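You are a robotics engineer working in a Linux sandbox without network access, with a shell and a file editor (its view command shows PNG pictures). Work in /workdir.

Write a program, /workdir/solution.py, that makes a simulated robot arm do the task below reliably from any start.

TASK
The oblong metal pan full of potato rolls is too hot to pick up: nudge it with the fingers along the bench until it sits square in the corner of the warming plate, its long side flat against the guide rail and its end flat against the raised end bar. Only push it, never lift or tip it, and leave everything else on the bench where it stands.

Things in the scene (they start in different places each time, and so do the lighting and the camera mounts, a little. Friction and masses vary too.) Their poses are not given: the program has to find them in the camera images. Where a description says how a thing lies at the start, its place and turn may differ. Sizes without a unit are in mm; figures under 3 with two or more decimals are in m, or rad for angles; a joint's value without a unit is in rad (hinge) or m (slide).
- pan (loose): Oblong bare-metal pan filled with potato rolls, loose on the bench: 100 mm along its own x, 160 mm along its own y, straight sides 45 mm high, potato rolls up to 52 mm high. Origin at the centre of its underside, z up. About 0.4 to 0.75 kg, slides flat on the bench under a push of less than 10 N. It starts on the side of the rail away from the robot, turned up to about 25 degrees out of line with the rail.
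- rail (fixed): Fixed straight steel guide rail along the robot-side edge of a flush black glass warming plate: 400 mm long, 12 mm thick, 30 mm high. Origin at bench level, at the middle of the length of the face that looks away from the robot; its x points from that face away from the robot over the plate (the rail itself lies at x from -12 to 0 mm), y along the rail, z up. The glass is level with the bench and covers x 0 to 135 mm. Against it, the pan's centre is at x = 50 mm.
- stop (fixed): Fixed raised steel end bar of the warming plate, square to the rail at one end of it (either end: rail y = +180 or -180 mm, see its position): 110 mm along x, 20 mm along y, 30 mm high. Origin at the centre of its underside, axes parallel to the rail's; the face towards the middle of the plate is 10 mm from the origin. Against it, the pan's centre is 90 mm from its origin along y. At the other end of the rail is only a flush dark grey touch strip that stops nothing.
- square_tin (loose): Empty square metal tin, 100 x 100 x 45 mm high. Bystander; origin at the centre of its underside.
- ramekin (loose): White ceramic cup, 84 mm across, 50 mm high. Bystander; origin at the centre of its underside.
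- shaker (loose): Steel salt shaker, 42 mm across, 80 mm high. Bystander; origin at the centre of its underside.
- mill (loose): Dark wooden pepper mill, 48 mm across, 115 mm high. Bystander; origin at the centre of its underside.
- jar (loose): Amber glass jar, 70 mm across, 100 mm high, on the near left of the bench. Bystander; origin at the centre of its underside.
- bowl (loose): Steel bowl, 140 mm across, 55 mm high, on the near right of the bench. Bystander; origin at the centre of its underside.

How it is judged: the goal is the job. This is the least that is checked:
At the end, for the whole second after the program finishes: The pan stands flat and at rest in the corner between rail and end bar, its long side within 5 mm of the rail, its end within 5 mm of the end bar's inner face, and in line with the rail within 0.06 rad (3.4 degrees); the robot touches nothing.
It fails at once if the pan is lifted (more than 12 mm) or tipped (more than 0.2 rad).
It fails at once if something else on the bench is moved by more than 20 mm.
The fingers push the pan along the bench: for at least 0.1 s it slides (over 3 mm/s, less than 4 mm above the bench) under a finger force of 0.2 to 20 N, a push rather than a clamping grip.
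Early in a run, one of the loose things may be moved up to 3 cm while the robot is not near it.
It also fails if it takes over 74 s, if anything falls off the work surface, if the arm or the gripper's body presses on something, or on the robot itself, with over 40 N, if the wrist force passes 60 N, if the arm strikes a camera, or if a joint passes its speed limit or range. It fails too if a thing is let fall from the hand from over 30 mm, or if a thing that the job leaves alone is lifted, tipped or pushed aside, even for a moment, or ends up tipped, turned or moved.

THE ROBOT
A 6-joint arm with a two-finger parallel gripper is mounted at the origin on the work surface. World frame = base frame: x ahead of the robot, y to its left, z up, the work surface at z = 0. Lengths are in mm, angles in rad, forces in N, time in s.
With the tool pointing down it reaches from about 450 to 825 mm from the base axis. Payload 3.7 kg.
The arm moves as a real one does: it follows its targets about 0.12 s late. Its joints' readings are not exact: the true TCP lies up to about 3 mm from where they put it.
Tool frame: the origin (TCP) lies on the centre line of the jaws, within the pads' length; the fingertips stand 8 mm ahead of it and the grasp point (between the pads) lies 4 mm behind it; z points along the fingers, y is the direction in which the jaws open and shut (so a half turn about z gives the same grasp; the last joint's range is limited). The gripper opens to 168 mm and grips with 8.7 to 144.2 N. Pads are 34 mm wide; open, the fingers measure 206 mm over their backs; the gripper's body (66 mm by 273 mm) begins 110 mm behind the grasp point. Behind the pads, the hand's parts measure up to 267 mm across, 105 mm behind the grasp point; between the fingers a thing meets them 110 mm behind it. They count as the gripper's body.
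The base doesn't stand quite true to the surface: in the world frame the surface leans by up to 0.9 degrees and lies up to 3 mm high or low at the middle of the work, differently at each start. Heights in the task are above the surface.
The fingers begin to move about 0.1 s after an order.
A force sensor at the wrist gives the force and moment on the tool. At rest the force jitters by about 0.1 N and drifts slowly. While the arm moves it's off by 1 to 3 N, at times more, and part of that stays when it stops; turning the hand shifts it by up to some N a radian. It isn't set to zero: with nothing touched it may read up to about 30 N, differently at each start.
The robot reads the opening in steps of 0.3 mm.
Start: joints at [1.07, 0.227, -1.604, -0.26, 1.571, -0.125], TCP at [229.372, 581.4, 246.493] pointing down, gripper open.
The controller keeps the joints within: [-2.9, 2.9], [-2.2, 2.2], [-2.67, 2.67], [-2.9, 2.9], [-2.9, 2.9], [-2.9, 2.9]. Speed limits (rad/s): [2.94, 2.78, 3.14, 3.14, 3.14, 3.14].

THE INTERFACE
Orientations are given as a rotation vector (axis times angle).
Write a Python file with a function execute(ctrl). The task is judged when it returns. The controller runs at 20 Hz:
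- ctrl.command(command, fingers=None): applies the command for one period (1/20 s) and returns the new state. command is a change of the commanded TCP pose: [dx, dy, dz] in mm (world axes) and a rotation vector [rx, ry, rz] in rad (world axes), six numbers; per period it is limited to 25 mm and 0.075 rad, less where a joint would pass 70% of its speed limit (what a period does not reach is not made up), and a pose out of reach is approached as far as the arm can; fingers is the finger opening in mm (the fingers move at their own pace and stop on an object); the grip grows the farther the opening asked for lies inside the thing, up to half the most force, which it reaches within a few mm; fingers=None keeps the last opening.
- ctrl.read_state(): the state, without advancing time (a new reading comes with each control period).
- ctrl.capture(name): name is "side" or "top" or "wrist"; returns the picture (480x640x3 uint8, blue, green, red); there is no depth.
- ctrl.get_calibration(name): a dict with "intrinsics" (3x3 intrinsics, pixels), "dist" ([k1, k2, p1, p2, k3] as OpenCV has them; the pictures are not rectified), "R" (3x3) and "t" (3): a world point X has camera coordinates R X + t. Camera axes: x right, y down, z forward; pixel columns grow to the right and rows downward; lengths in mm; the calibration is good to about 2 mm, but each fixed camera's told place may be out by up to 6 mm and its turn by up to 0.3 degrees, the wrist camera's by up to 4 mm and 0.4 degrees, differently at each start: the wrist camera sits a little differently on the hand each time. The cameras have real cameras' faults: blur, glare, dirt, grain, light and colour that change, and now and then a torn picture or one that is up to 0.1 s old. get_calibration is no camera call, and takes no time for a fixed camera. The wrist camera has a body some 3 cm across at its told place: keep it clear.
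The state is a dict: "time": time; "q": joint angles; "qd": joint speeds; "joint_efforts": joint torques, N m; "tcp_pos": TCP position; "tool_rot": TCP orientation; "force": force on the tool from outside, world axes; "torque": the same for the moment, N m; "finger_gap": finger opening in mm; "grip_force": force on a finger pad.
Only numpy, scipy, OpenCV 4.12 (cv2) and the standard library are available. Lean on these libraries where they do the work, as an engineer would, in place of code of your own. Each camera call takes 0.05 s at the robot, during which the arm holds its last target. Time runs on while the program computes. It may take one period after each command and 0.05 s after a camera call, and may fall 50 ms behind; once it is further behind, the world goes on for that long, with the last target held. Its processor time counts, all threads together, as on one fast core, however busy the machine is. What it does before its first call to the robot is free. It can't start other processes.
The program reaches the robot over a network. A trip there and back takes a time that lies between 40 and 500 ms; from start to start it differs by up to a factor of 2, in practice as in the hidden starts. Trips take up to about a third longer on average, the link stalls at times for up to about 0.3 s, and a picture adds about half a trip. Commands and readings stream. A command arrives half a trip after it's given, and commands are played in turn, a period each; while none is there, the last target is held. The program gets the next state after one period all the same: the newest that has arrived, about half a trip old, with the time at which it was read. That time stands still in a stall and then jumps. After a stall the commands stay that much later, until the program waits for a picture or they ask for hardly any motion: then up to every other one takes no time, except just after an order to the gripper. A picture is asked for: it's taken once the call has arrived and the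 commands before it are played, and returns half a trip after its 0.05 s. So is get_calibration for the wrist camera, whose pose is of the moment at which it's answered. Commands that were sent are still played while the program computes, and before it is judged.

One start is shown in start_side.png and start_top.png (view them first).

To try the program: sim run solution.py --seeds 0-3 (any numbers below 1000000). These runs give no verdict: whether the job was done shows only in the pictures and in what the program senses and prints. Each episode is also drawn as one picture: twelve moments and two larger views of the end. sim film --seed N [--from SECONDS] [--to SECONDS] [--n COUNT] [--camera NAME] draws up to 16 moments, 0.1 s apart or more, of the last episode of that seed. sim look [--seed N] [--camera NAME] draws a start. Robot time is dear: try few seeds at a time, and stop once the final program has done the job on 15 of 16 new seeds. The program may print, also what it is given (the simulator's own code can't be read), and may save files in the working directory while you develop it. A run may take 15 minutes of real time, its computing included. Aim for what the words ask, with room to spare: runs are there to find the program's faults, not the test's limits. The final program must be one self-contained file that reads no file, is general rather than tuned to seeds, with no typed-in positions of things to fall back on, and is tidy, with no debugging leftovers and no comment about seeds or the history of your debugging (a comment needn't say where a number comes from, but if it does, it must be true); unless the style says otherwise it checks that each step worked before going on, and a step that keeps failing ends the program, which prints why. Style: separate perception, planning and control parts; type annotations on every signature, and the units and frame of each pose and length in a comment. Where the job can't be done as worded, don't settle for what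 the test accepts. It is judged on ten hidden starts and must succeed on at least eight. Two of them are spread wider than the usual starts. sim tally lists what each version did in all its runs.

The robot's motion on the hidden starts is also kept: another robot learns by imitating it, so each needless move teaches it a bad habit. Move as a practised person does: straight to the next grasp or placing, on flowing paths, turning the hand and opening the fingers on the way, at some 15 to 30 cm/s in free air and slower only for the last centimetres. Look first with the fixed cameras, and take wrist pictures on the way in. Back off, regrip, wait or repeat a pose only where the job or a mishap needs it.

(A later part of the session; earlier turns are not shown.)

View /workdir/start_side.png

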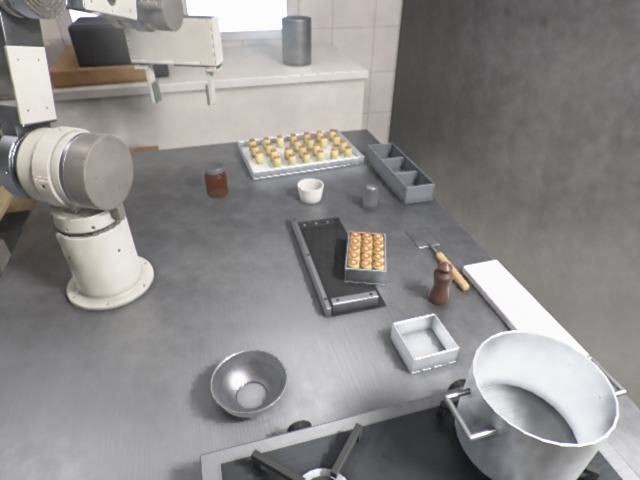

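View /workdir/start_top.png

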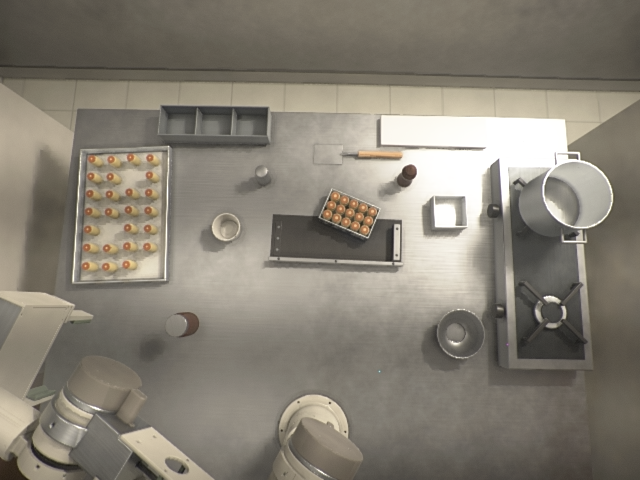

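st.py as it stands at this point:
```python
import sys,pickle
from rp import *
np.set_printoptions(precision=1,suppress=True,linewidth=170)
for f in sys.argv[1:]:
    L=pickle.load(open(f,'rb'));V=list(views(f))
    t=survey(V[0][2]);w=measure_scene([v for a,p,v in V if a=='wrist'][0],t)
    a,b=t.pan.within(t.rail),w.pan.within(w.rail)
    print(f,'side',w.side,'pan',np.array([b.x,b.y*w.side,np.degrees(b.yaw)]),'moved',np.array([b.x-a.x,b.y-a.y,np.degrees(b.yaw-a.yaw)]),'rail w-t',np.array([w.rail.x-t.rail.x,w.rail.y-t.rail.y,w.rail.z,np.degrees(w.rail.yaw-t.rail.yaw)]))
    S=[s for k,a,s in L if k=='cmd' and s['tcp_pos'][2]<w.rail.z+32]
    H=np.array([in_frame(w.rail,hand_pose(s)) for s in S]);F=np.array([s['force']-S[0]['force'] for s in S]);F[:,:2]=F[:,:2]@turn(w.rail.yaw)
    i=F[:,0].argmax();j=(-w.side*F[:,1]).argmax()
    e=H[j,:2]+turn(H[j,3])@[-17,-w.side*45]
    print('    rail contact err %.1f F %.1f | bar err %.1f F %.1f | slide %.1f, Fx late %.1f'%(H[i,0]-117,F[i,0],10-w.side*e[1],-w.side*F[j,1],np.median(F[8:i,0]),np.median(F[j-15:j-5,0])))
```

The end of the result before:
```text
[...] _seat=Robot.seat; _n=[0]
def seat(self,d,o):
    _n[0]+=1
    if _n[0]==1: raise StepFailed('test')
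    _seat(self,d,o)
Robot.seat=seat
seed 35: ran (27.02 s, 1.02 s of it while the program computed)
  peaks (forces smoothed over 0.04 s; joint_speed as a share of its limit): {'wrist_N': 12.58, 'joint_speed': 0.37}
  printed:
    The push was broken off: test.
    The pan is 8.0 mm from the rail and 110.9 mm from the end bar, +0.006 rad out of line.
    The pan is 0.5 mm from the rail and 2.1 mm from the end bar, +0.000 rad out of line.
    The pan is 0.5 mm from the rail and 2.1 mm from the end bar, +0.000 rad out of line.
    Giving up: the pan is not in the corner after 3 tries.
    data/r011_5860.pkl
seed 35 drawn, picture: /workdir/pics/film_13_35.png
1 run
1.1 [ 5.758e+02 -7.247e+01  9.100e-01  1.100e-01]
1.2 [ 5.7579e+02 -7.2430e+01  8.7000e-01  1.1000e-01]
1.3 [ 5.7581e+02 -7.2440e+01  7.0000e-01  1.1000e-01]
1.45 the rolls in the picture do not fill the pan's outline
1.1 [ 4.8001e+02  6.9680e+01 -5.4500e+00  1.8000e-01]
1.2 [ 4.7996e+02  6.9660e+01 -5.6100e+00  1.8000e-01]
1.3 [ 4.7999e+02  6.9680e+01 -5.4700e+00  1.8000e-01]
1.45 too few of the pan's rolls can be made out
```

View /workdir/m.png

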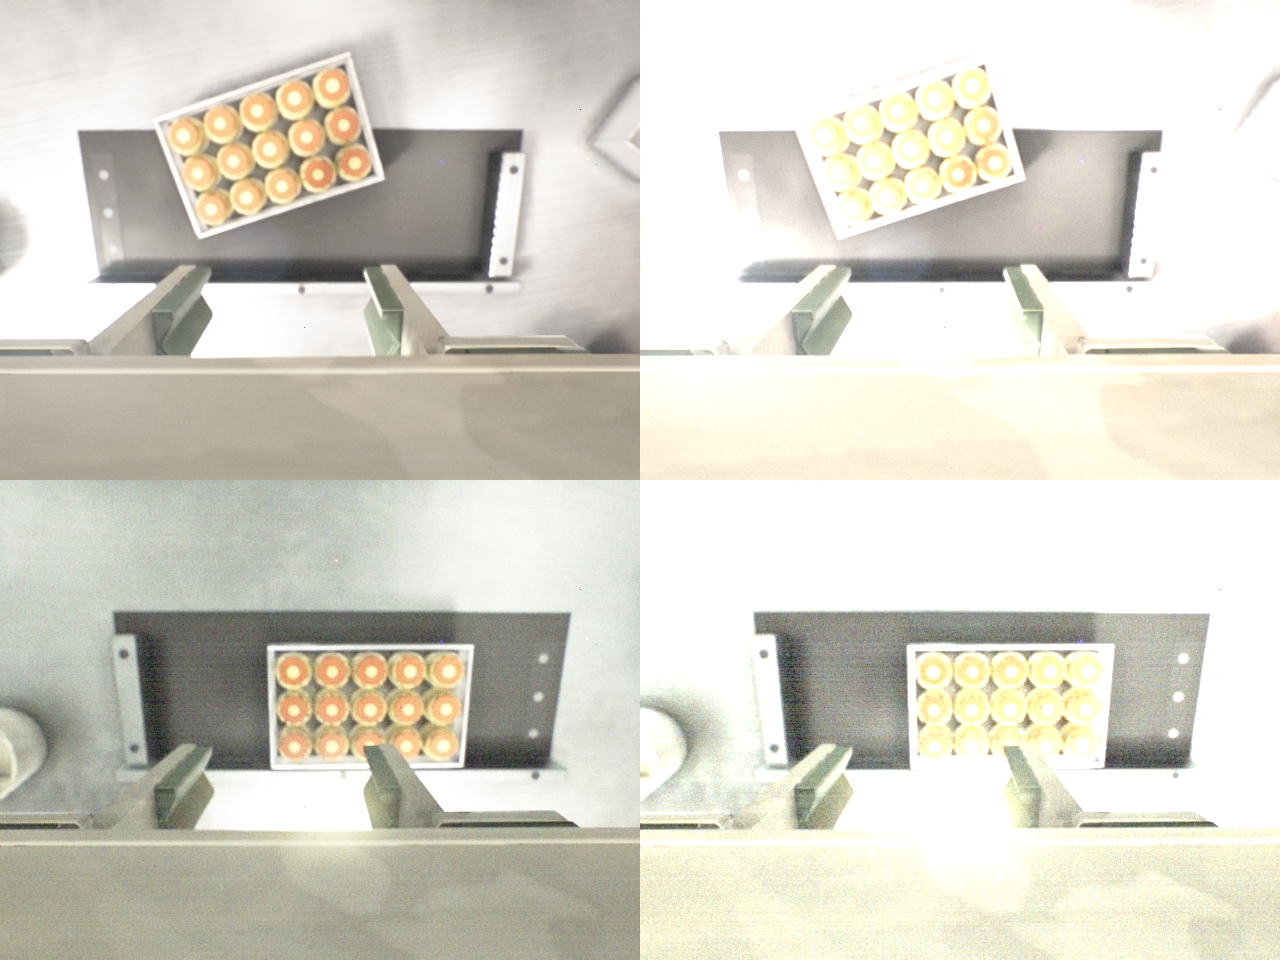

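```bash
cd /workdir; cat solution.py; awk 'length>100{print FILENAME": "FNR}' solution.py; python3 -m pyflakes solution.py 2>&1 | head
```

```text
"""Push the hot pan into the corner of the warming plate.

The spread fingers push the pan's far side until it lies flat on the rail. One finger then
swings round the pan's corner and slides it along the rail up to the end bar. Both pushes end
on the force felt at the wrist, and a last picture confirms the result.

Lengths are in mm, angles in rad, forces in N, times in s. Frames (z is up in all but the tool's):
  world  the robot's base frame
  rail   origin in the middle of the rail's inner face, x over the plate, y along the rail
  pan    origin under the pan's centre, x across it (away from the robot), y along it
  tool   origin at the TCP, z along the fingers, y along the jaws' travel
"""
from __future__ import annotations

from dataclasses import dataclass, replace
from typing import Any, Callable, TypeVar

import cv2
import numpy as np
from scipy.optimize import least_squares
from scipy.spatial.transform import Rotation

Array = np.ndarray
Result = TypeVar("Result")

# Pan, in the pan frame (mm).
PAN_HALF_WIDTH = 50.0
PAN_HALF_LENGTH = 80.0
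ROLL_HEIGHT = 52.0
ROLL_RADIUS = 11.0
ROLL_CORE_RADIUS = 4.5
ROLL_PITCH = 30.0
ROLL_CENTRES = ROLL_PITCH * np.array([(i, j) for i in range(-1, 2) for j in range(-2, 3)])

# Warming plate, in the rail frame (mm).
BAR_HEIGHT = 30.0
RAIL_THICKNESS = 12.0
PLATE_HALF_LENGTH = 200.0
PLATE_DEPTH = 135.0
STOP_INNER_Y = 170.0
STOP_OUTER_Y = 190.0
STOP_OUTER_X = 115.0
SEATED_Y = STOP_INNER_Y - PAN_HALF_LENGTH

# Hand, in the tool frame (mm).
PAD_HALF_WIDTH = 17.0
FINGER_THICKNESS = 19.0
FINGERTIP_Z = 8.0
BODY_HALF_SIZE = (33.0, 137.0)
BODY_Z = -114.0


class StepFailed(Exception):
    """A step did not work; the message says why."""


def turn(yaw: float) -> Array:
    """The 2x2 matrix of a turn by yaw (rad) about z."""
    return np.array([[np.cos(yaw), -np.sin(yaw)], [np.sin(yaw), np.cos(yaw)]])


def box_corners(low: tuple[float, ...], high: tuple[float, ...]) -> Array:
    """The eight corners (8x3) of a box, in the frame and unit of its bounds."""
    return np.array(np.meshgrid(*zip(low, high))).reshape(3, -1).T


@dataclass(frozen=True)
class Frame:
    """An upright frame within its parent frame: origin in mm, yaw in rad."""
    x: float
    y: float
    z: float
    yaw: float

    def to_parent(self, points: Array) -> Array:
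        """Points (...x3, mm) of this frame in the parent frame."""
        flat = points[..., :2] @ turn(self.yaw).T + (self.x, self.y)
        return np.concatenate([flat, points[..., 2:3] + self.z], axis=-1)

    def within(self, other: Frame) -> Frame:
        """This frame as seen from another one with the same parent."""
        x, y = turn(-other.yaw) @ (self.x - other.x, self.y - other.y)
        return Frame(x, y, self.z - other.z, self.yaw - other.yaw)


@dataclass(frozen=True)
class Scene:
    pan: Frame   # in the world
    rail: Frame  # in the world
    side: int    # sign of the end bar's y in the rail frame

    def gaps(self) -> tuple[float, float]:
        """The widest gaps (mm) from the pan's side to the rail and from its end to the end bar."""
        pan = self.pan.within(self.rail)
        skew = abs(np.sin(pan.yaw))
        return (pan.x - PAN_HALF_WIDTH + PAN_HALF_LENGTH * skew,
                SEATED_Y - self.side * pan.y + PAN_HALF_WIDTH * skew)


# --------------------------------------------------------------------------------------------
# Perception
# --------------------------------------------------------------------------------------------

WORK_AREA = Frame(620.0, 0.0, 0.0, 0.0)  # world; middle of the arm's reach straight ahead
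WORK_HALF_SIZE = (270.0, 400.0)          # mm in world x and y
MIN_MATCH = 0.5                          # least correlation with a template
PIXEL_TOLERANCE = 1.5                    # how far a feature may lie from its model


@dataclass(frozen=True)
class Camera:
    intrinsics: Array  # 3x3, pixels
    dist: Array
    rot: Array         # camera point = rot @ world point + shift
    shift: Array       # mm

    @staticmethod
    def from_calibration(calibration: dict[str, Any]) -> Camera:
        return Camera(*(np.array(calibration[k], float) for k in ("intrinsics", "dist", "R", "t")))

    def carried(self, before: Array, after: Array) -> Camera:
        """This camera once the hand has gone from one 4x4 world pose (mm) to another."""
        undo = before @ np.linalg.inv(after)
        return Camera(self.intrinsics, self.dist,
                      self.rot @ undo[:3, :3], self.rot @ undo[:3, 3] + self.shift)

    def project(self, points: Array) -> Array:
        """Pixels (...x2) of world points (...x3, mm).

        cv2.projectPoints would do, but its Jacobians make it too slow for whole pictures.
        """
        local = points @ self.rot.T + self.shift
        x, y = local[..., 0] / local[..., 2], local[..., 1] / local[..., 2]
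        k1, k2, p1, p2, k3 = self.dist
        r2 = np.minimum(x * x + y * y, 1.5)
        radial = 1 + r2 * (k1 + r2 * (k2 + r2 * k3))
        bent = np.stack([x * radial + 2 * p1 * x * y + p2 * (r2 + 2 * x * x),
                         y * radial + 2 * p2 * x * y + p1 * (r2 + 2 * y * y)], axis=-1)
        return bent * np.diag(self.intrinsics)[:2] + self.intrinsics[:2, 2]


class View:
    """A picture with its camera, read at world points. Hidden points read as NaN."""

    def __init__(self, picture: Array, camera: Camera) -> None:
        self.camera = camera
        blue, green, red = cv2.split(cv2.GaussianBlur(picture.astype(np.float32), (0, 0), 0.7))
        self.orange = (red - blue) / (red + blue + 30)
        self.paleness = green + blue
        self.brightness = np.log((red + green + blue) / 3 + 20)

    def hide(self, corners: Array, channels: list[Array]) -> None:
        """Blank out whatever lies behind the convex solid with these world corners (mm)."""
        hull = cv2.convexHull(np.round(self.camera.project(corners)).astype(np.int32))
        for channel in channels:
            cv2.fillConvexPoly(channel, hull, float("nan"))

    def hide_hand(self, tool: Array, opening: float) -> None:
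        """Blank out the hand, at a 4x4 world pose (mm) with the jaws at an opening (mm)."""
        margin = 3.0
        inner, outer = opening / 2 - margin, opening / 2 + FINGER_THICKNESS + margin
        half, tip = PAD_HALF_WIDTH + margin, FINGERTIP_Z + margin
        body_x, body_y = BODY_HALF_SIZE
        for low, high in (((-half, inner, BODY_Z), (half, outer, tip)),
                          ((-half, -outer, BODY_Z), (half, -inner, tip)),
                          ((-body_x, -body_y, BODY_Z - 50), (body_x, body_y, BODY_Z))):
            self.hide(box_corners(low, high) @ tool[:3, :3].T + tool[:3, 3],
                      [self.orange, self.paleness, self.brightness])

    def hide_pan(self, pan: Frame) -> None:
        """Keep the pan (world) from being taken for an edge of the plate."""
        x, y = PAN_HALF_WIDTH + 2, PAN_HALF_LENGTH + 2
        self.hide(pan.to_parent(box_corners((-x, -y, 0), (x, y, 46))), [self.brightness])

    def read(self, channel: Array, points: Array) -> Array:
        """A channel's values (HxW) at world points (HxWx3, mm)."""
        pixels = self.camera.project(points).astype(np.float32)
        return cv2.remap(channel, pixels, None, cv2.INTER_LINEAR, borderValue=float("nan"))


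def grid(half_size: tuple[float, float], step: float, height: float) -> Array:
    """A level grid of points (HxWx3, mm) about the origin; rows run along x, columns along y."""
    xs, ys = (step * np.arange(-round(h / step), round(h / step) + 1) for h in half_size)
    return np.stack(np.meshgrid(xs, ys, [height], indexing="ij"), axis=-1)[:, :, 0]


def orange_map(view: View, points: Array) -> Array:
    """How orange the view is at world points (HxWx3, mm); hidden ones read as background."""
    orange = view.read(view.orange, points)
    return np.nan_to_num(orange, nan=float(np.nanmedian(orange)))


def spot_rolls(view: View) -> tuple[float, float]:
    """World x and y (mm) of the densest pan-sized patch of orange in the work area."""
    points = WORK_AREA.to_parent(grid(WORK_HALF_SIZE, 5.0, ROLL_HEIGHT))
    orange = orange_map(view, points)
    block = cv2.blur(orange, (19, 19)) - cv2.blur(orange, (43, 43))
    x, y, _ = points[np.unravel_index(block.argmax(), block.shape)]
    return x, y


def search_pan(view: View, near_yaw: float, yaw_range: float) -> Frame:
    """The pan's rough world pose: the best match of its rolls within a range of a yaw (rad)."""
    step = 3.0
    guess = Frame(*spot_rolls(view), 0.0, near_yaw)
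    points = guess.to_parent(grid((165.0, 165.0), step, ROLL_HEIGHT))
    orange = orange_map(view, points)
    patch = grid((105.0, 105.0), step, 0.0)[..., :2]
    nearest = np.linalg.norm(patch[:, :, None] - ROLL_CENTRES, axis=-1).min(axis=-1)
    upright = np.clip((ROLL_RADIUS + 5 - nearest) / 5, 0, 1).astype(np.float32)
    middle = len(upright) // 2
    best, pan = -1.0, guess
    for yaw in np.arange(-yaw_range, yaw_range + 0.01, 0.05):
        warp = cv2.getRotationMatrix2D((middle, middle), np.degrees(yaw), 1.0)
        template = cv2.warpAffine(upright, warp, upright.shape)
        _, match, _, (col, row) = cv2.minMaxLoc(
            cv2.matchTemplate(orange, template, cv2.TM_CCOEFF_NORMED))
        if match > best:
            x, y, _ = points[row + middle, col + middle]
            best, pan = match, Frame(x, y, 0.0, near_yaw + yaw)
    if best < MIN_MATCH:
        raise StepFailed(f"no pan of rolls in the picture (match {best:.2f})")
    return pan


def fit_pan(view: View, pan: Frame, height_spread: float) -> Frame:
    """Refine the pan's world pose on the rolls' pale cores; z may move by about a spread (mm)."""
    step = 0.4
    radius = np.linalg.norm(grid((8.0, 8.0), step, 0.0), axis=-1)
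    core = np.clip((ROLL_CORE_RADIUS + 1 - radius) / 2, 0, 1).astype(np.float32)
    window = grid((14.0, 14.0), step, ROLL_HEIGHT)
    middle = len(core) // 2
    start_z = pan.z
    for _ in range(2):
        tops, found = [], []
        for x, y in ROLL_CENTRES:
            points = pan.to_parent(window + (x, y, 0))
            patch = view.read(view.paleness, points)
            if np.isnan(patch).any():
                continue
            _, match, _, (col, row) = cv2.minMaxLoc(
                cv2.matchTemplate(patch, core, cv2.TM_CCOEFF_NORMED))
            if match > MIN_MATCH:
                tops.append((x, y, ROLL_HEIGHT))
                found.append(points[row + middle, col + middle])
        if len(tops) < 6:
            raise StepFailed("too few of the pan's rolls can be made out")
        pixels = view.camera.project(np.array(found))

        def misfit(pose: Array) -> Array:
            error = view.camera.project(Frame(*pose).to_parent(np.array(tops))) - pixels
            return np.append(error, 0.5 * (pose[2] - start_z) / height_spread)

        fit = least_squares(misfit, [pan.x, pan.y, pan.z, pan.yaw], x_scale=[1, 1, 1, 0.01],
                            loss="soft_l1", f_scale=0.5)
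        pan = Frame(*fit.x)
    if np.percentile(np.abs(fit.fun), 85) > PIXEL_TOLERANCE:
        raise StepFailed("the rolls in the picture do not fit the pan")
    check_outline(view, pan)
    return pan


def check_outline(view: View, pan: Frame) -> None:
    """Refuse a world pose that is off by whole rolls: orange must fill the pan and end with it."""
    places = grid((2 * ROLL_PITCH, 3 * ROLL_PITCH), ROLL_PITCH, 0.0).reshape(-1, 1, 3)
    inside = (np.abs(places[:, 0, :2]) < (PAN_HALF_WIDTH, PAN_HALF_LENGTH)).all(axis=1)
    patch = grid((6.0, 6.0), 3.0, ROLL_HEIGHT).reshape(-1, 3)
    orange = view.read(view.orange, pan.to_parent(places + patch)).mean(axis=1)
    threshold = (np.nanmedian(orange[inside]) + np.nanmedian(orange[~inside])) / 2
    if (orange[inside] < threshold).sum() + (orange[~inside] > threshold).sum() > 2:
        raise StepFailed("the rolls in the picture do not fill the pan's outline")


def plate_edges(side: int, spacing: float) -> tuple[Array, Array, Array]:
    """Points on the plate's edges (rail frame, mm), their dark-to-bright normals and their parts.

    Part 0 is the rail, part 1 the end bar and part 2 the outline of the glass.
    """
    end, inner, outer = PLATE_HALF_LENGTH, side * STOP_INNER_Y, side * STOP_OUTER_Y
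    lines = (((0, -end + 5, BAR_HEIGHT), (0, end - 5, BAR_HEIGHT), (-1, 0, 0), 0),
             ((12, inner, BAR_HEIGHT), (STOP_OUTER_X - 5, inner, BAR_HEIGHT), (0, side, 0), 1),
             ((STOP_OUTER_X, inner + 5 * side, BAR_HEIGHT),
              (STOP_OUTER_X, outer - 5 * side, BAR_HEIGHT), (-1, 0, 0), 1),
             ((PLATE_DEPTH, -end + 5, 0), (PLATE_DEPTH, end - 5, 0), (1, 0, 0), 2),
             ((15, -side * end, 0), (PLATE_DEPTH - 5, -side * end, 0), (0, -side, 0), 2))
    points, normals, parts = [], [], []
    for first, last, normal, part in lines:
        count = int(np.linalg.norm(np.subtract(last, first)) / spacing) + 1
        points.append(np.linspace(first, last, count))
        normals += [normal] * count
        parts += [part] * count
    return np.vstack(points), np.array(normals, float), np.array(parts)


def search_plate(view: View, area: Frame, half_size: tuple[float, float], yaws: Array,
                 sides: tuple[int, ...]) -> tuple[Frame, int]:
    """The rail's rough world pose and the end bar's side: the best match of the plate's edges.

    The rail's origin is sought within half_size (mm) of the area's, at yaws (rad) from the area's.
    """
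    step, border = 2.5, 100
    origins = area.to_parent(grid(half_size, step, 0.0))
    rows, cols = origins.shape[:2]
    slopes = {}
    for height in (0.0, BAR_HEIGHT):
        wider = (half_size[0] + border * step, half_size[1] + border * step)
        level = view.read(view.brightness, area.to_parent(grid(wider, step, height)))
        slope = np.nan_to_num(np.array(np.gradient(cv2.GaussianBlur(level, (3, 3), 0))))
        slopes[height] = slope / (np.hypot(*slope) + 0.05)
    best, found = -1.0, (area, 0)
    for side in sides:
        points, normals, _ = plate_edges(side, 12.0)
        for yaw in yaws:
            cells = np.round(points[:, :2] @ turn(yaw).T / step).astype(int) + border
            directions = (normals[:, :2] @ turn(yaw).T).tolist()
            total = np.zeros((rows, cols), np.float32)
            for (row, col), height, (nx, ny) in zip(cells, points[:, 2], directions):
                along_x, along_y = slopes[height][:, row:row + rows, col:col + cols]
                total += nx * along_x + ny * along_y
            _, match, _, (col, row) = cv2.minMaxLoc(total / len(points))
            if match > best:
                best, found = match, (Frame(*origins[row, col], area.yaw + yaw), side)
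    return found


def fit_plate(view: View, rail: Frame, side: int, height_spread: float) -> Frame:
    """Refine the rail's world pose on the plate's edges; its z may move by about a spread (mm)."""
    points, normals, parts = plate_edges(side, 4.0)
    start_z = rail.z
< truncated lines 330-417 >
...and after it the path may leave the straight lines.
    """
    poses = np.array([pose for pose, _, _ in waypoints], float)
    lengths = np.linalg.norm(np.diff(poses, axis=0) * (1, 1, 1, TURN_RADIUS), axis=1) + 1e-9
    share = np.linspace(0, 1, 40)[1:, None]
    pieces = [np.append(poses[0], waypoints[1][1])[None]]
    for i, (_, speed, blend) in enumerate(waypoints[1:], start=1):
        enter = poses[i] + (poses[i - 1] - poses[i]) * min(blend / lengths[i - 1], 0.5)
        line = pieces[-1][-1, :4] * (1 - share) + enter * share
        pieces.append(np.c_[line, np.full(len(share), speed)])
        if blend > 0:
            leave = poses[i] + (poses[i + 1] - poses[i]) * min(blend / lengths[i], 0.5)
            arc = (1 - share) ** 2 * enter + 2 * share * (1 - share) * poses[i] + share ** 2 * leave
            pieces.append(np.c_[arc, np.full(len(share), speed)])
    return np.vstack(pieces)


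def in_world(frame: Frame, poses: Array) -> Array:
    """A hand pose or a path, given in a frame, in the world."""
    result = np.array(poses, float)
    result[..., :3] = frame.to_parent(result[..., :3])
    result[..., 3] += frame.yaw
    return result


def in_frame(frame: Frame, pose: Array) -> Array:
    """A world hand pose in a frame."""
    local = Frame(*pose).within(frame)
    return np.array([local.x, local.y, local.z, local.yaw])


def timed(path: Array, end_speed: float) -> Array:
    """The path's hand poses (Nx4), one per period, from rest to an end speed (mm/s)."""
    moves = np.diff(path[:, :4], axis=0) * (1, 1, 1, TURN_RADIUS)
    lengths = np.linalg.norm(moves, axis=1)
    real = lengths > 1e-6
    path, moves, lengths = path[np.r_[True, real]], moves[real], lengths[real]
    bends = np.linalg.norm(np.diff(moves / lengths[:, None], axis=0), axis=1)
    radii = (lengths[1:] + lengths[:-1]) / 2 / (bends + 1e-9)
    limits = np.minimum(path[:, 4], np.r_[np.inf, np.sqrt(ACCELERATION * radii), np.inf])

    knots = np.r_[0, np.cumsum(lengths)]
    places, spacing = np.linspace(0, knots[-1], int(knots[-1] * 4) + 3, retstep=True)
    squares = np.interp(places, knots, limits) ** 2
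    squares[0], squares[-1] = 0.0, end_speed ** 2
    ramp = 2 * ACCELERATION * places
    squares = np.minimum.accumulate(squares - ramp) + ramp
    squares = np.minimum.accumulate((squares + ramp)[::-1])[::-1] - ramp
    speeds = np.sqrt(np.maximum(squares, 0))
    times = np.r_[0, np.cumsum(2 * spacing / (speeds[1:] + speeds[:-1]))]
    ticks = np.linspace(0, times[-1], int(np.ceil(times[-1] / PERIOD)) + 1)[1:]
    reached = np.interp(ticks, times, places)
    return np.column_stack([np.interp(reached, knots, column) for column in path[:, :4].T])


def plan_way_in(start: Array, scene: Scene) -> Array:
    """World path from a high world hand pose to one that looks at rail, end bar and pan."""
    pan = scene.pan.within(scene.rail)
    look = in_world(scene.rail, (50.0, pan.y / 2 + 10.0 * scene.side, LOOK_HEIGHT, 0.0))
    middle = (start + look) / 2
    middle[:2] *= max(1.0, INNER_REACH / np.linalg.norm(middle[:2]))
    return rounded((start, 0, 0), (middle, FREE_SPEED, np.inf), (look, FREE_SPEED, 0))


def plan_new_viewpoint(start: Array) -> Array:
    """World path to a higher world hand pose, from which glare falls elsewhere."""
    return rounded((start, 0, 0), (start + (-25.0, 0.0, 50.0, 0.0), FREE_SPEED, 0))


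def behind_side(pan: Array, gap: float, height: float) -> Array:
    """The hand pose with both fingers a gap (mm) behind the far side of a pan at (x, y, yaw)."""
    x, y = pan[:2] + turn(pan[2])[:, 0] * (PAN_HALF_WIDTH + PAD_HALF_WIDTH + gap)
    return np.array([x, y, height, pan[2]])


def pan_track(scene: Scene) -> Array:
    """Pan poses (x, y, yaw; mm and rad, rail frame) from where it is to just short of the rail.

    The pan turns into line as it goes, and the pads' friction lets it drift a little sideways,
    towards a place near the end bar.
    """
    pan = scene.pan.within(scene.rail)
    share = np.linspace(0, 1, 31)
    last_x = PAN_HALF_WIDTH + CREEP_ZONE
    x = np.linspace(max(pan.x, last_x + 1.0), last_x, len(share))
    yaw = pan.yaw * (1 - np.sin(np.pi / 2 * np.minimum(share / 0.9, 1)))
    fade = np.minimum(1, 4 * (1 - share))
    outline = np.array([(1, 1), (1, -1), (-1, -1), (-1, 1)]) * (PAN_HALF_WIDTH, PAN_HALF_LENGTH)
    bar_tip = [(STOP_OUTER_X, scene.side * y) for y in (STOP_INNER_Y, STOP_OUTER_Y)]
    for drift in np.linspace(DRIFT_ANGLES[1], DRIFT_ANGLES[0], 19):
        sideways = np.tan(scene.side * drift * fade - yaw) * (x[0] - x[1])
        track = np.c_[x, pan.y + np.cumsum(sideways) - sideways[0], yaw]
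        room = min(-cv2.pointPolygonTest(np.float32(outline @ turn(pose[2]).T + pose[:2]),
                                         corner, True)
                   for pose in track[1:] for corner in bar_tip)
        if room > 10.0 and scene.side * track[-1, 1] < SEATED_Y - 2 * CREEP_ZONE:
            return track
    if room < 1.0 or scene.side * track[-1, 1] > SEATED_Y + 4.0:
        raise StepFailed("the end bar stands between the pan and the rail")
    return track


def plan_side_push(start: Array, scene: Scene) -> Array:
    """World path from a world hand pose over the pan, down behind it and along its track."""
    track = pan_track(scene)
    path = rounded((in_frame(scene.rail, start), 0, 0),
                   (behind_side(track[0], CLEARANCE, CROSS_HEIGHT), FREE_SPEED, 50.0),
                   (behind_side(track[0], CLEARANCE, PUSH_HEIGHT), NEAR_SPEED, 10.0),
                   (behind_side(track[0], 0.0, PUSH_HEIGHT), TOUCH_SPEED, 0))
    pushing = [np.append(behind_side(pan, 0.0, PUSH_HEIGHT), PUSH_SPEED) for pan in track[1:]]
    return in_world(scene.rail, np.vstack([path, pushing]))


def plan_end_push(start: Array, contact: Array, scene: Scene) -> Array:
    """World path off the pan's side, round its corner and along the rail, short of the end bar.

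    start is the world hand pose commanded, contact the one at which the pan met the rail. The
    path is laid out in the pan frame for the pad edge that pushes; the hand turns about that
    edge so that the other finger stays clear of the pan's side.
    """
    side = scene.side
    x, y, _, _ = in_frame(scene.rail, contact)
    pan = Frame(*in_world(scene.rail, (x - PAD_HALF_WIDTH - PAN_HALF_WIDTH, y, 0.0, 0.0)))
    edge = np.array([-PAD_HALF_WIDTH, -side * OPENING / 2])  # from the TCP, at yaw 0
    beside = PAN_HALF_WIDTH + 11.0
    swing = -side * np.arcsin((beside - END_PUSH_X) / OPENING)
    last = SEATED_Y - side * y - CREEP_ZONE - PAN_HALF_LENGTH
    touch = min(-PAN_HALF_LENGTH, last - 2.0)
    behind = touch - CLEARANCE
    path = rounded(
        (in_frame(pan, start) + (*edge, 0.0, 0.0), 0, 0),
        ((beside, edge[1], PUSH_HEIGHT, 0.0), NEAR_SPEED, 6.0),
        ((beside, side * behind, PUSH_HEIGHT, swing / 2), NEAR_SPEED, 22.0),
        ((END_PUSH_X, side * behind, PUSH_HEIGHT, swing), NEAR_SPEED, 14.0),
        ((END_PUSH_X, side * touch, PUSH_HEIGHT, swing), TOUCH_SPEED, 0),
        ((END_PUSH_X - END_PUSH_LEAN, side * last, PUSH_HEIGHT, swing), PUSH_SPEED, 0))
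    path[:, :2] -= [turn(yaw) @ edge for yaw in path[:, 3]]
    return in_world(pan, path)


def plan_withdrawal(start: Array, contact: Array, heading: Array, scene: Scene) -> Array:
    """World path straight back from a contact, then up to a pose that looks at the corner.

    start is the world hand pose commanded, contact the one reached, and heading the world
    direction (unit, x y z) in which the hand was going.
    """
    clear = contact - np.append(9.0 * heading, 0.0)
    above = np.r_[clear[:2], scene.rail.z + CROSS_HEIGHT, clear[3]]
    look = in_world(scene.rail, (40.0, 40.0 * scene.side, LOOK_HEIGHT, 0.0))
    return rounded((start, 0, 0), (clear, NEAR_SPEED, 6.0), (above, FREE_SPEED, 40.0),
                   (look, FREE_SPEED, 0))


# --------------------------------------------------------------------------------------------
# Control
# --------------------------------------------------------------------------------------------

SEAT_FORCE = 4.0     # N above the sliding force: the pan has met the rail or the end bar
BLOCK_FORCE = 16.0   # N against the motion: more than the sliding pan can account for
GAP_TOLERANCE = 4.0  # mm to the rail and to the end bar, as measured by the wrist camera
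ATTEMPTS = 3


def tool_matrix(state: dict[str, Any]) -> Array:
    """The tool's 4x4 world pose (mm) in a state."""
    pose = np.eye(4)
    pose[:3, :3] = Rotation.from_rotvec(state["tool_rot"]).as_matrix()
    pose[:3, 3] = state["tcp_pos"]
    return pose


def hand_pose(state: dict[str, Any]) -> Array:
    """The world hand pose in a state."""
    tool = tool_matrix(state)
    return np.append(tool[:3, 3], np.arctan2(tool[1, 0], tool[0, 0]))


class Robot:
    """The arm, driven by world hand poses, and its cameras."""

    def __init__(self, ctrl: Any) -> None:
        self.ctrl = ctrl
        self.state = ctrl.read_state()
        self.target = hand_pose(self.state)
        self.heading = np.zeros(3)  # world direction of the target's last move
        self.force_offset = np.array(self.state["force"])  # N, world axes
        self.wrist_camera = Camera.from_calibration(ctrl.get_calibration("wrist"))
        self.calibrated_at = tool_matrix(self.state)

    @property
    def pose(self) -> Array:
        """The world hand pose last reported."""
        return hand_pose(self.state)

    @property
    def resistance(self) -> float:
        """The force (N) against the hand's motion."""
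        return float((self.force_offset - self.state["force"]) @ self.heading)

    def step(self, pose: Array) -> None:
        """Spend one period moving the target to a world hand pose."""
        move = pose - self.target
        self.state = self.ctrl.command([*move[:3], 0.0, 0.0, move[3]], fingers=OPENING)
        self.target = np.array(pose)
        if np.linalg.norm(move[:3]) > 1e-3:
            self.heading = move[:3] / np.linalg.norm(move[:3])

    def follow(self, path: Array, end_speed: float = 0.0) -> None:
        """Run along a world path, ending at a speed (mm/s)."""
        for pose in timed(path, end_speed):
            self.step(pose)
            if self.resistance > BLOCK_FORCE:
                raise StepFailed("something is in the hand's way")

    def seat(self, direction: Array, obstacle: str) -> None:
        """Creep in a world direction (unit, x y) until the pan is felt to meet the obstacle."""
        stride = np.r_[direction * CREEP_SPEED * PERIOD, 0.0, 0.0]
        start = self.target
        loads: list[float] = []
        for _ in range(int(8.0 / PERIOD)):
            read_at = self.state["time"]
            self.step(self.target + stride)
            if self.state["time"] == read_at:  # the link has stalled: don't press on blindly
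                self.step(self.target)
            loads.append(self.resistance)
            if loads[-1] > min(np.median(loads) + SEAT_FORCE, BLOCK_FORCE):
                return
            if np.linalg.norm(self.target - start) > 3 * CREEP_ZONE:
                break
        raise StepFailed(f"the pan did not meet the {obstacle}")

    def settle(self) -> None:
        """Hold the target until the arm has all but caught up with it."""
        for _ in range(int(2.0 / PERIOD)):
            if np.linalg.norm(self.pose[:3] - self.target[:3]) < 2.0:
                return
            self.step(self.target)
        raise StepFailed("the arm does not reach its target")

    def fixed_view(self, name: str) -> View:
        camera = Camera.from_calibration(self.ctrl.get_calibration(name))
        return View(self.ctrl.capture(name), camera)

    def wrist_view(self) -> View:
        """A wrist view from rest in free air, where the force sensor is zeroed as well."""
        self.settle()
        picture = self.ctrl.capture("wrist")
        self.state = self.ctrl.read_state()
        self.force_offset = np.array(self.state["force"])
        tool = tool_matrix(self.state)
        view = View(picture, self.wrist_camera.carried(self.calibrated_at, tool))
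        view.hide_hand(tool, self.state["finger_gap"])
        return view


def look_from_afar(robot: Robot) -> Scene:
    """The scene from the first fixed camera that makes it out."""
    for name in ("top", "side", "top", "side"):
        try:
            return survey(robot.fixed_view(name))
        except StepFailed as reason:
            print(f"The {name} picture is of no use: {reason}.")
    raise StepFailed("the fixed cameras do not show the pan and the warming plate")


def look_closely(robot: Robot, measure: Callable[[View], Result]) -> Result:
    """A measurement in a wrist view; if it fails twice, the hand tries another viewpoint."""
    for attempt in range(4):
        if attempt == 2:
            robot.follow(plan_new_viewpoint(robot.target))
        try:
            return measure(robot.wrist_view())
        except StepFailed as reason:
            print(f"The wrist picture is of no use: {reason}.")
    raise StepFailed("the wrist camera does not show the pan and the warming plate")


def push_into_corner(robot: Robot, scene: Scene) -> None:
    """Push the pan to the rail and along it to the end bar; withdraw, whatever comes of it."""
    across, along = turn(scene.rail.yaw).T
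    side_push = plan_side_push(robot.target, scene)
    try:
        robot.follow(side_push, CREEP_SPEED)
        robot.seat(-across, "rail")
        robot.follow(plan_end_push(robot.target, robot.pose, scene), CREEP_SPEED)
        robot.seat(scene.side * along, "end bar")
    except StepFailed as reason:
        print(f"The push was broken off: {reason}.")
    robot.follow(plan_withdrawal(robot.target, robot.pose, robot.heading, scene))


def check_result(robot: Robot, scene: Scene) -> Scene:
    """The scene after a push. A gap is believed only if a second picture shows it too."""
    for _ in range(2):
        pan = look_closely(robot, lambda view: measure_pan(view, scene.rail))
        result = replace(scene, pan=pan)
        if max(result.gaps()) < GAP_TOLERANCE:
            break
    return result


def do_job(robot: Robot) -> None:
    rough = look_from_afar(robot)
    robot.follow(plan_way_in(robot.target, rough))
    scene = look_closely(robot, lambda view: measure_scene(view, rough))
    for _ in range(ATTEMPTS):
        push_into_corner(robot, scene)
        scene = check_result(robot, scene)
        to_rail, to_bar = scene.gaps()
        print(f"The pan is {to_rail:.1f} mm from the rail and {to_bar:.1f} mm from the end bar, "
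              f"{scene.pan.within(scene.rail).yaw:+.3f} rad out of line.")
        if max(to_rail, to_bar) < GAP_TOLERANCE:
            return
    raise StepFailed(f"the pan is not in the corner after {ATTEMPTS} tries")


def execute(ctrl: Any) -> None:
    try:
        do_job(Robot(ctrl))
        print("Done: the pan sits in the corner.")
    except StepFailed as reason:
        print(f"Giving up: {reason}.")
```

```bash
cd /workdir; sed -i '/^RAIL_THICKNESS/d' solution.py; sed -i 's/^# Warming plate, in the rail frame (mm).$/# Warming plate with its rail and its end bar (the stop), in the rail frame (mm)./' solution.py; sim run solution.py --seeds 100-107 | tee a.log | grep -v drawn
cat > mm.py <<'E'
import cv2,numpy as np,sys,re
F=re.findall(r'picture: (\S+)',open(sys.argv[1]).read())
I=[cv2.resize(cv2.imread(f)[675:],None,fx=.8,fy=.8,interpolation=cv2.INTER_AREA) for f in F]
cv2.imwrite('m.png',np.vstack([np.hstack(I[i:i+2]) for i in range(0,len(I),2)]))
E
python3 mm.py a.log
```

View /workdir/m.png

```text
seed 100: ran (15.05 s, 0.53 s of it while the program computed)
  peaks (forces smoothed over 0.04 s; joint_speed as a share of its limit): {'wrist_N': 12.88, 'joint_speed': 0.34}
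  printed:
    The pan is 0.4 mm from the rail and -0.2 mm from the end bar, -0.000 rad out of line.
    Done: the pan sits in the corner.
seed 101: ran (15.89 s, 0.78 s of it while the program computed)
  peaks (forces smoothed over 0.04 s; joint_speed as a share of its limit): {'wrist_N': 24.95, 'joint_speed': 0.33}
  printed:
    The pan is 0.6 mm from the rail and 1.7 mm from the end bar, -0.008 rad out of line.
    Done: the pan sits in the corner.
seed 102: ran (16.19 s, 0.62 s of it while the program computed)
  peaks (forces smoothed over 0.04 s; joint_speed as a share of its limit): {'wrist_N': 17.61, 'joint_speed': 0.36}
  printed:
    The pan is 0.3 mm from the rail and -0.6 mm from the end bar, +0.000 rad out of line.
    Done: the pan sits in the corner.
seed 103: ran (16.57 s, 0.68 s of it while the program computed)
  peaks (forces smoothed over 0.04 s; joint_speed as a share of its limit): {'wrist_N': 23.62, 'joint_speed': 0.37}
  printed:
    The pan is -0.2 mm from the rail and 0.2 mm from the end bar, -0.001 rad out of line.
    Done: the pan sits in the corner.
seed 104: ran (15.47 s, 0.57 s of it while the program computed)
  peaks (forces smoothed over 0.04 s; joint_speed as a share of its limit): {'wrist_N': 11.01, 'joint_speed': 0.37}
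  printed:
    The pan is 0.2 mm from the rail and 0.5 mm from the end bar, +0.000 rad out of line.
    Done: the pan sits in the corner.
seed 105: ran (14.95 s, 0.57 s of it while the program computed)
  peaks (forces smoothed over 0.04 s; joint_speed as a share of its limit): {'wrist_N': 14.78, 'joint_speed': 0.34}
  printed:
    The pan is 0.7 mm from the rail and -0.3 mm from the end bar, +0.000 rad out of line.
    Done: the pan sits in the corner.
seed 106: ran (16.09 s, 0.86 s of it while the program computed)
  peaks (forces smoothed over 0.04 s; joint_speed as a share of its limit): {'wrist_N': 14.2, 'joint_speed': 0.38}
  printed:
    The pan is 0.1 mm from the rail and 2.4 mm from the end bar, +0.001 rad out of line.
    Done: the pan sits in the corner.
seed 107: ran (15.59 s, 0.74 s of it while the program computed)
  peaks (forces smoothed over 0.04 s; joint_speed as a share of its limit): {'wrist_N': 14.53, 'joint_speed': 0.33}
  printed:
    The pan is 0.8 mm from the rail and 0.1 mm from the end bar, -0.002 rad out of line.
    Done: the pan sits in the corner.
8 run
```

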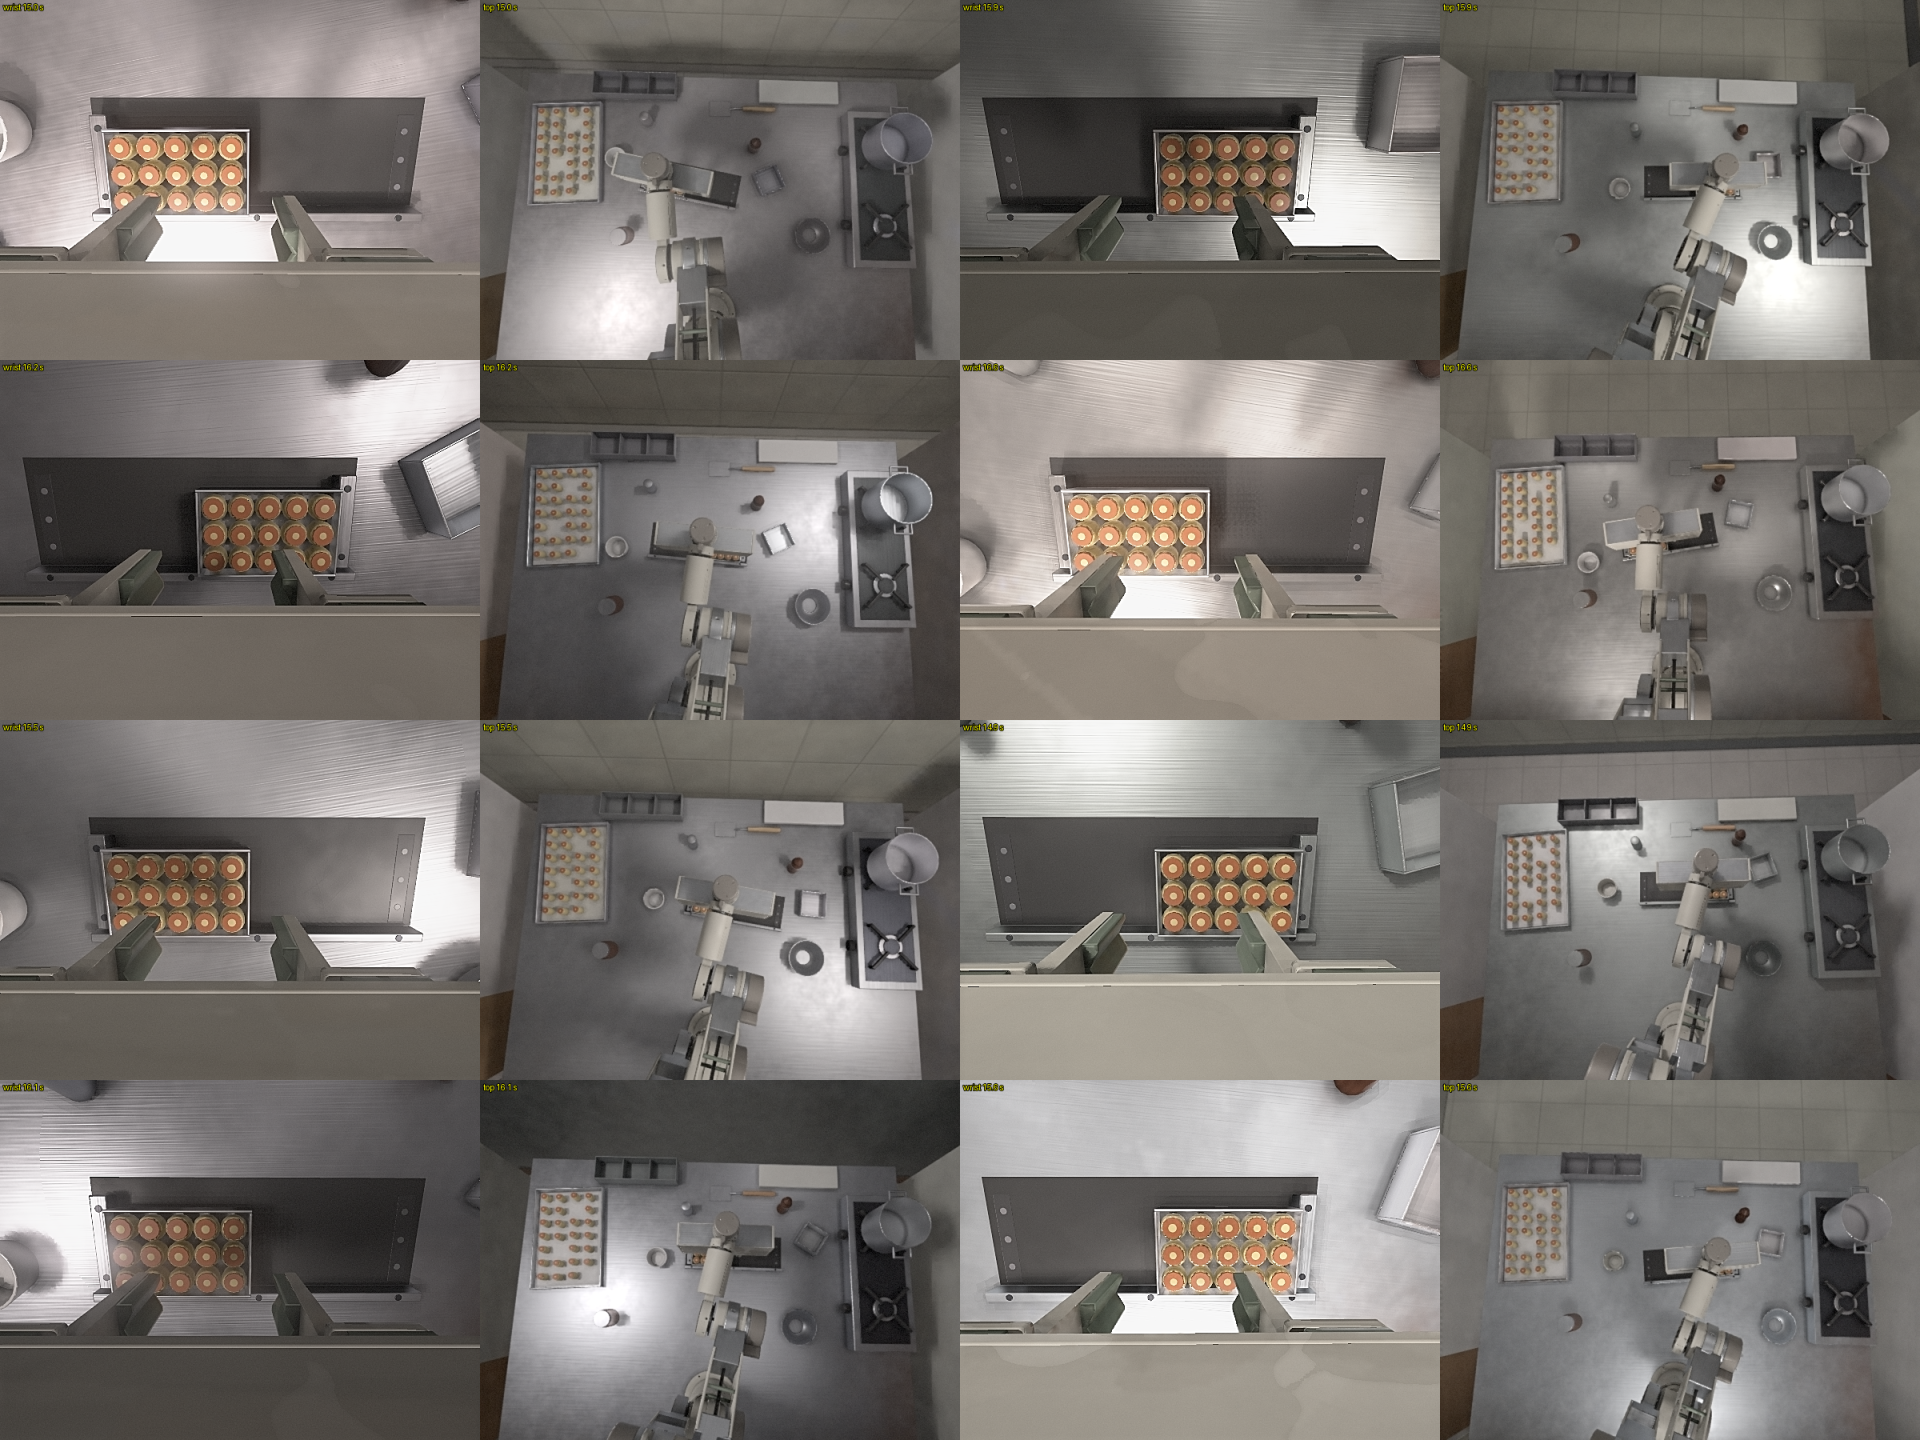

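```bash
cd /workdir; cat solution.py tail.py > dev.py; sim run dev.py --seeds 101,103 | grep -E 'peaks|data|pan is'; python3 st.py data/r01[2-3]*; for f in data/r01[2-3]*; do echo $f; python3 - $f <<'E'
import pickle,sys,numpy as np
from solution import *
np.set_printoptions(precision=1,suppress=True,linewidth=170)
L=pickle.load(open(sys.argv[1],'rb'));tg=hand_pose(L[0][2]);R=[]
for k,a,s in L:
    if k=='cmd':
        tg=tg+np.r_[a[:3],a[5]]
        if s['tcp_pos'][2]<45:R.append((s['time'],*s['tcp_pos'],*(tg[:3]-s['tcp_pos']),*s['force'],s['grip_force']))
R=np.array(R);R[:,7:10]-=R[0,7:10];i=np.linalg.norm(R[:,7:10],axis=1).argmax()
for r in R[i-16:i+9]: print('%.2f'%r[0],r[1:])
E
done
```

```text
  peaks (forces smoothed over 0.04 s; joint_speed as a share of its limit): {'wrist_N': 25.02, 'joint_speed': 0.33}
    The pan is 0.6 mm from the rail and 1.6 mm from the end bar, -0.008 rad out of line.
    data/r013_10478.pkl
  peaks (forces smoothed over 0.04 s; joint_speed as a share of its limit): {'wrist_N': 23.62, 'joint_speed': 0.37}
    The pan is -0.2 mm from the rail and 0.2 mm from the end bar, -0.001 rad out of line.
    data/r012_2370.pkl
data/r012_2370.pkl side 1 pan [163.4 -19.2 -11.8] moved [ 0.7 -0.1  0. ] rail w-t [-3.5 -9.7 -4.6 -0.5]
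    rail contact err 2.5 F 23.7 | bar err -4.2 F 17.5 | slide 0.5, Fx late 0.3
data/r013_10478.pkl side -1 pan [116.6 -40.5  -5.2] moved [ 0.1  1.1 -0. ] rail w-t [-2.7 -1.  -2.1 -0.1]
    rail contact err 2.5 F 12.5 | bar err 1.4 F 21.4 | slide 0.1, Fx late -2.1
data/r012_2370.pkl
8.18 [585.7  49.1  21.6  -4.2  -0.8  -0.2   1.7  -0.2   3.2   0.5]
8.23 [585.1  49.   21.6  -4.1  -0.8  -0.2   1.6  -0.2   2.8   0.4]
8.29 [584.5  48.9  21.6  -3.9  -0.8  -0.2   1.6  -0.1   2.3   0.4]
8.33 [584.1  48.8  21.6  -4.   -0.8  -0.2   1.5  -0.1   2.3   0.4]
8.38 [583.6  48.8  21.7  -4.   -0.8  -0.3   1.6  -0.2   2.3   0.4]
8.44 [583.1  48.7  21.7  -4.   -0.7  -0.4   1.7  -0.1   2.4   0.4]
8.48 [582.7  48.6  21.8  -4.1  -0.8  -0.4   1.6  -0.2   2.7   0.4]
8.53 [582.3  48.6  21.8  -4.2  -0.8  -0.4   1.7   0.1   2.6   0.4]
8.58 [581.7  48.5  21.8  -4.1  -0.7  -0.5   1.7  -0.1   2.5   0.4]
8.63 [581.6  48.5  22.1  -4.5  -0.9  -0.7   7.3   1.1   0.1   3.3]
8.68 [581.6  48.5  22.5  -3.8  -0.8  -1.1   9.9   1.4  -0.1   4.6]
8.73 [581.6  48.5  22.9  -1.6  -0.4  -1.5  12.4   1.7   0.1   5.9]
8.79 [581.6  48.5  23.3   1.9   0.1  -2.   15.5   2.3  -0.2   7.4]
8.83 [581.6  48.5  23.7   6.1   0.7  -2.3  17.7   2.4  -0.4   8.5]
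8.88 [581.6  48.5  24.1   9.1   0.4  -2.7  20.2   2.5  -0.4   9.8]
8.93 [581.6  48.5  24.4  11.3  -1.   -3.1  22.5   2.7  -0.5  10.8]
8.98 [581.6  48.5  24.9  12.9  -3.8  -3.5  24.8   3.   -0.1  12.1]
9.03 [581.6  48.5  25.1  14.4  -7.8  -3.8  23.2   3.    0.1  11.4]
9.08 [581.6  48.5  25.1  16.2 -12.9  -3.7  15.1   3.1   1.4   7.4]
9.12 [581.8  48.5  24.5  18.2 -18.8  -3.1   2.4   1.    1.9   1.2]
9.18 [583.2  48.2  23.4  18.8 -24.6  -2.   -0.8  -0.3   2.    0. ]
9.23 [586.4  48.4  22.9  17.8 -30.8  -1.6   1.1  -0.1   3.    0. ]
9.28 [589.7  48.3  22.5  16.6 -36.8  -1.1   1.6  -0.2   3.2   0. ]
9.34 [592.4  47.6  21.7  15.6 -42.   -0.3   1.    1.7   3.    0. ]
9.38 [593.6  46.   21.2  14.9 -46.    0.1   0.5   1.6   2.4   0. ]
data/r013_10478.pkl
11.58 [ 545.5 -116.7   24.4    0.1   -4.7   -0.5   -0.7    1.7    0.3    0.7]
11.63 [ 545.5 -117.2   24.4    0.1   -4.6   -0.5   -0.9    1.6    0.4    0.7]
11.68 [ 545.5 -117.7   24.4    0.1   -4.6   -0.5   -0.9    1.6    0.1    0.6]
11.73 [ 545.6 -118.2   24.4    0.1   -4.7   -0.5   -1.2    1.7    0.2    0.6]
11.78 [ 545.6 -118.7   24.4    0.1   -4.7   -0.5   -1.     1.8    0.4    0.6]
11.83 [ 545.6 -119.2   24.4    0.    -4.7   -0.5   -1.1    1.9    0.4    0.6]
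11.88 [ 545.6 -119.6   24.4    0.    -4.8   -0.5   -1.4    3.4    0.6    1.6]
11.93 [ 545.7 -119.6   24.3    0.    -5.2   -0.4   -2.2    4.9    1.5    2.1]
11.98 [ 545.7 -119.7   24.2   -0.    -5.7   -0.3   -3.3    7.3    3.2    3.4]
12.03 [ 545.8 -119.8   24.1   -0.1   -4.9   -0.2   -4.4    8.9    4.7    4.3]
12.07 [ 545.8 -119.8   24.1   -0.2   -2.7   -0.1   -5.1   10.4    6.     5. ]
12.13 [ 545.9 -119.8   24.    -0.4    1.    -0.    -6.1   12.6    7.5    6.1]
12.18 [ 546.  -119.8   24.    -0.5    5.     0.3   -6.8   14.2    8.5    7. ]
12.22 [ 546.1 -119.9   24.    -0.6    7.5    1.5   -7.3   16.     9.6    7.8]
12.28 [ 546.2 -119.9   23.9   -0.8    8.9    3.8   -8.    18.    11.2    8.8]
12.33 [ 546.3 -119.9   23.9   -0.9    9.2    7.6   -8.7   19.8   12.6    9.8]
12.38 [ 546.4 -119.9   23.9   -1.     9.2   12.8   -9.2   20.7   13.5   10.3]
12.43 [ 546.4 -119.9   23.9   -1.     9.2   19.4   -9.5   19.5   13.5    9.8]
12.48 [ 546.4 -119.7   23.9   -1.     9.    27.5   -6.5   12.6   10.6    6.4]
12.53 [ 546.3 -119.5   24.    -0.8    8.8   36.9   -1.8    3.4    4.1    1.8]
12.58 [ 545.9 -118.4   24.2   -0.4    7.7   47.6   -0.7   -1.     0.4    0. ]
12.62 [ 545.7 -116.2   24.6   -0.6    5.4   57.5   -0.4   -0.    -0.2    0. ]
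12.68 [ 545.3 -112.9   25.9   -1.3    1.9   64.9   -0.9    1.    -0.6    0. ]
12.73 [ 544.9 -111.1   28.2   -2.5   -0.3   70.2   -1.     1.5   -0.9    0. ]
12.78 [ 544.4 -110.1   31.9   -4.4   -1.8   72.9   -0.6    1.1   -1.     0. ]
```

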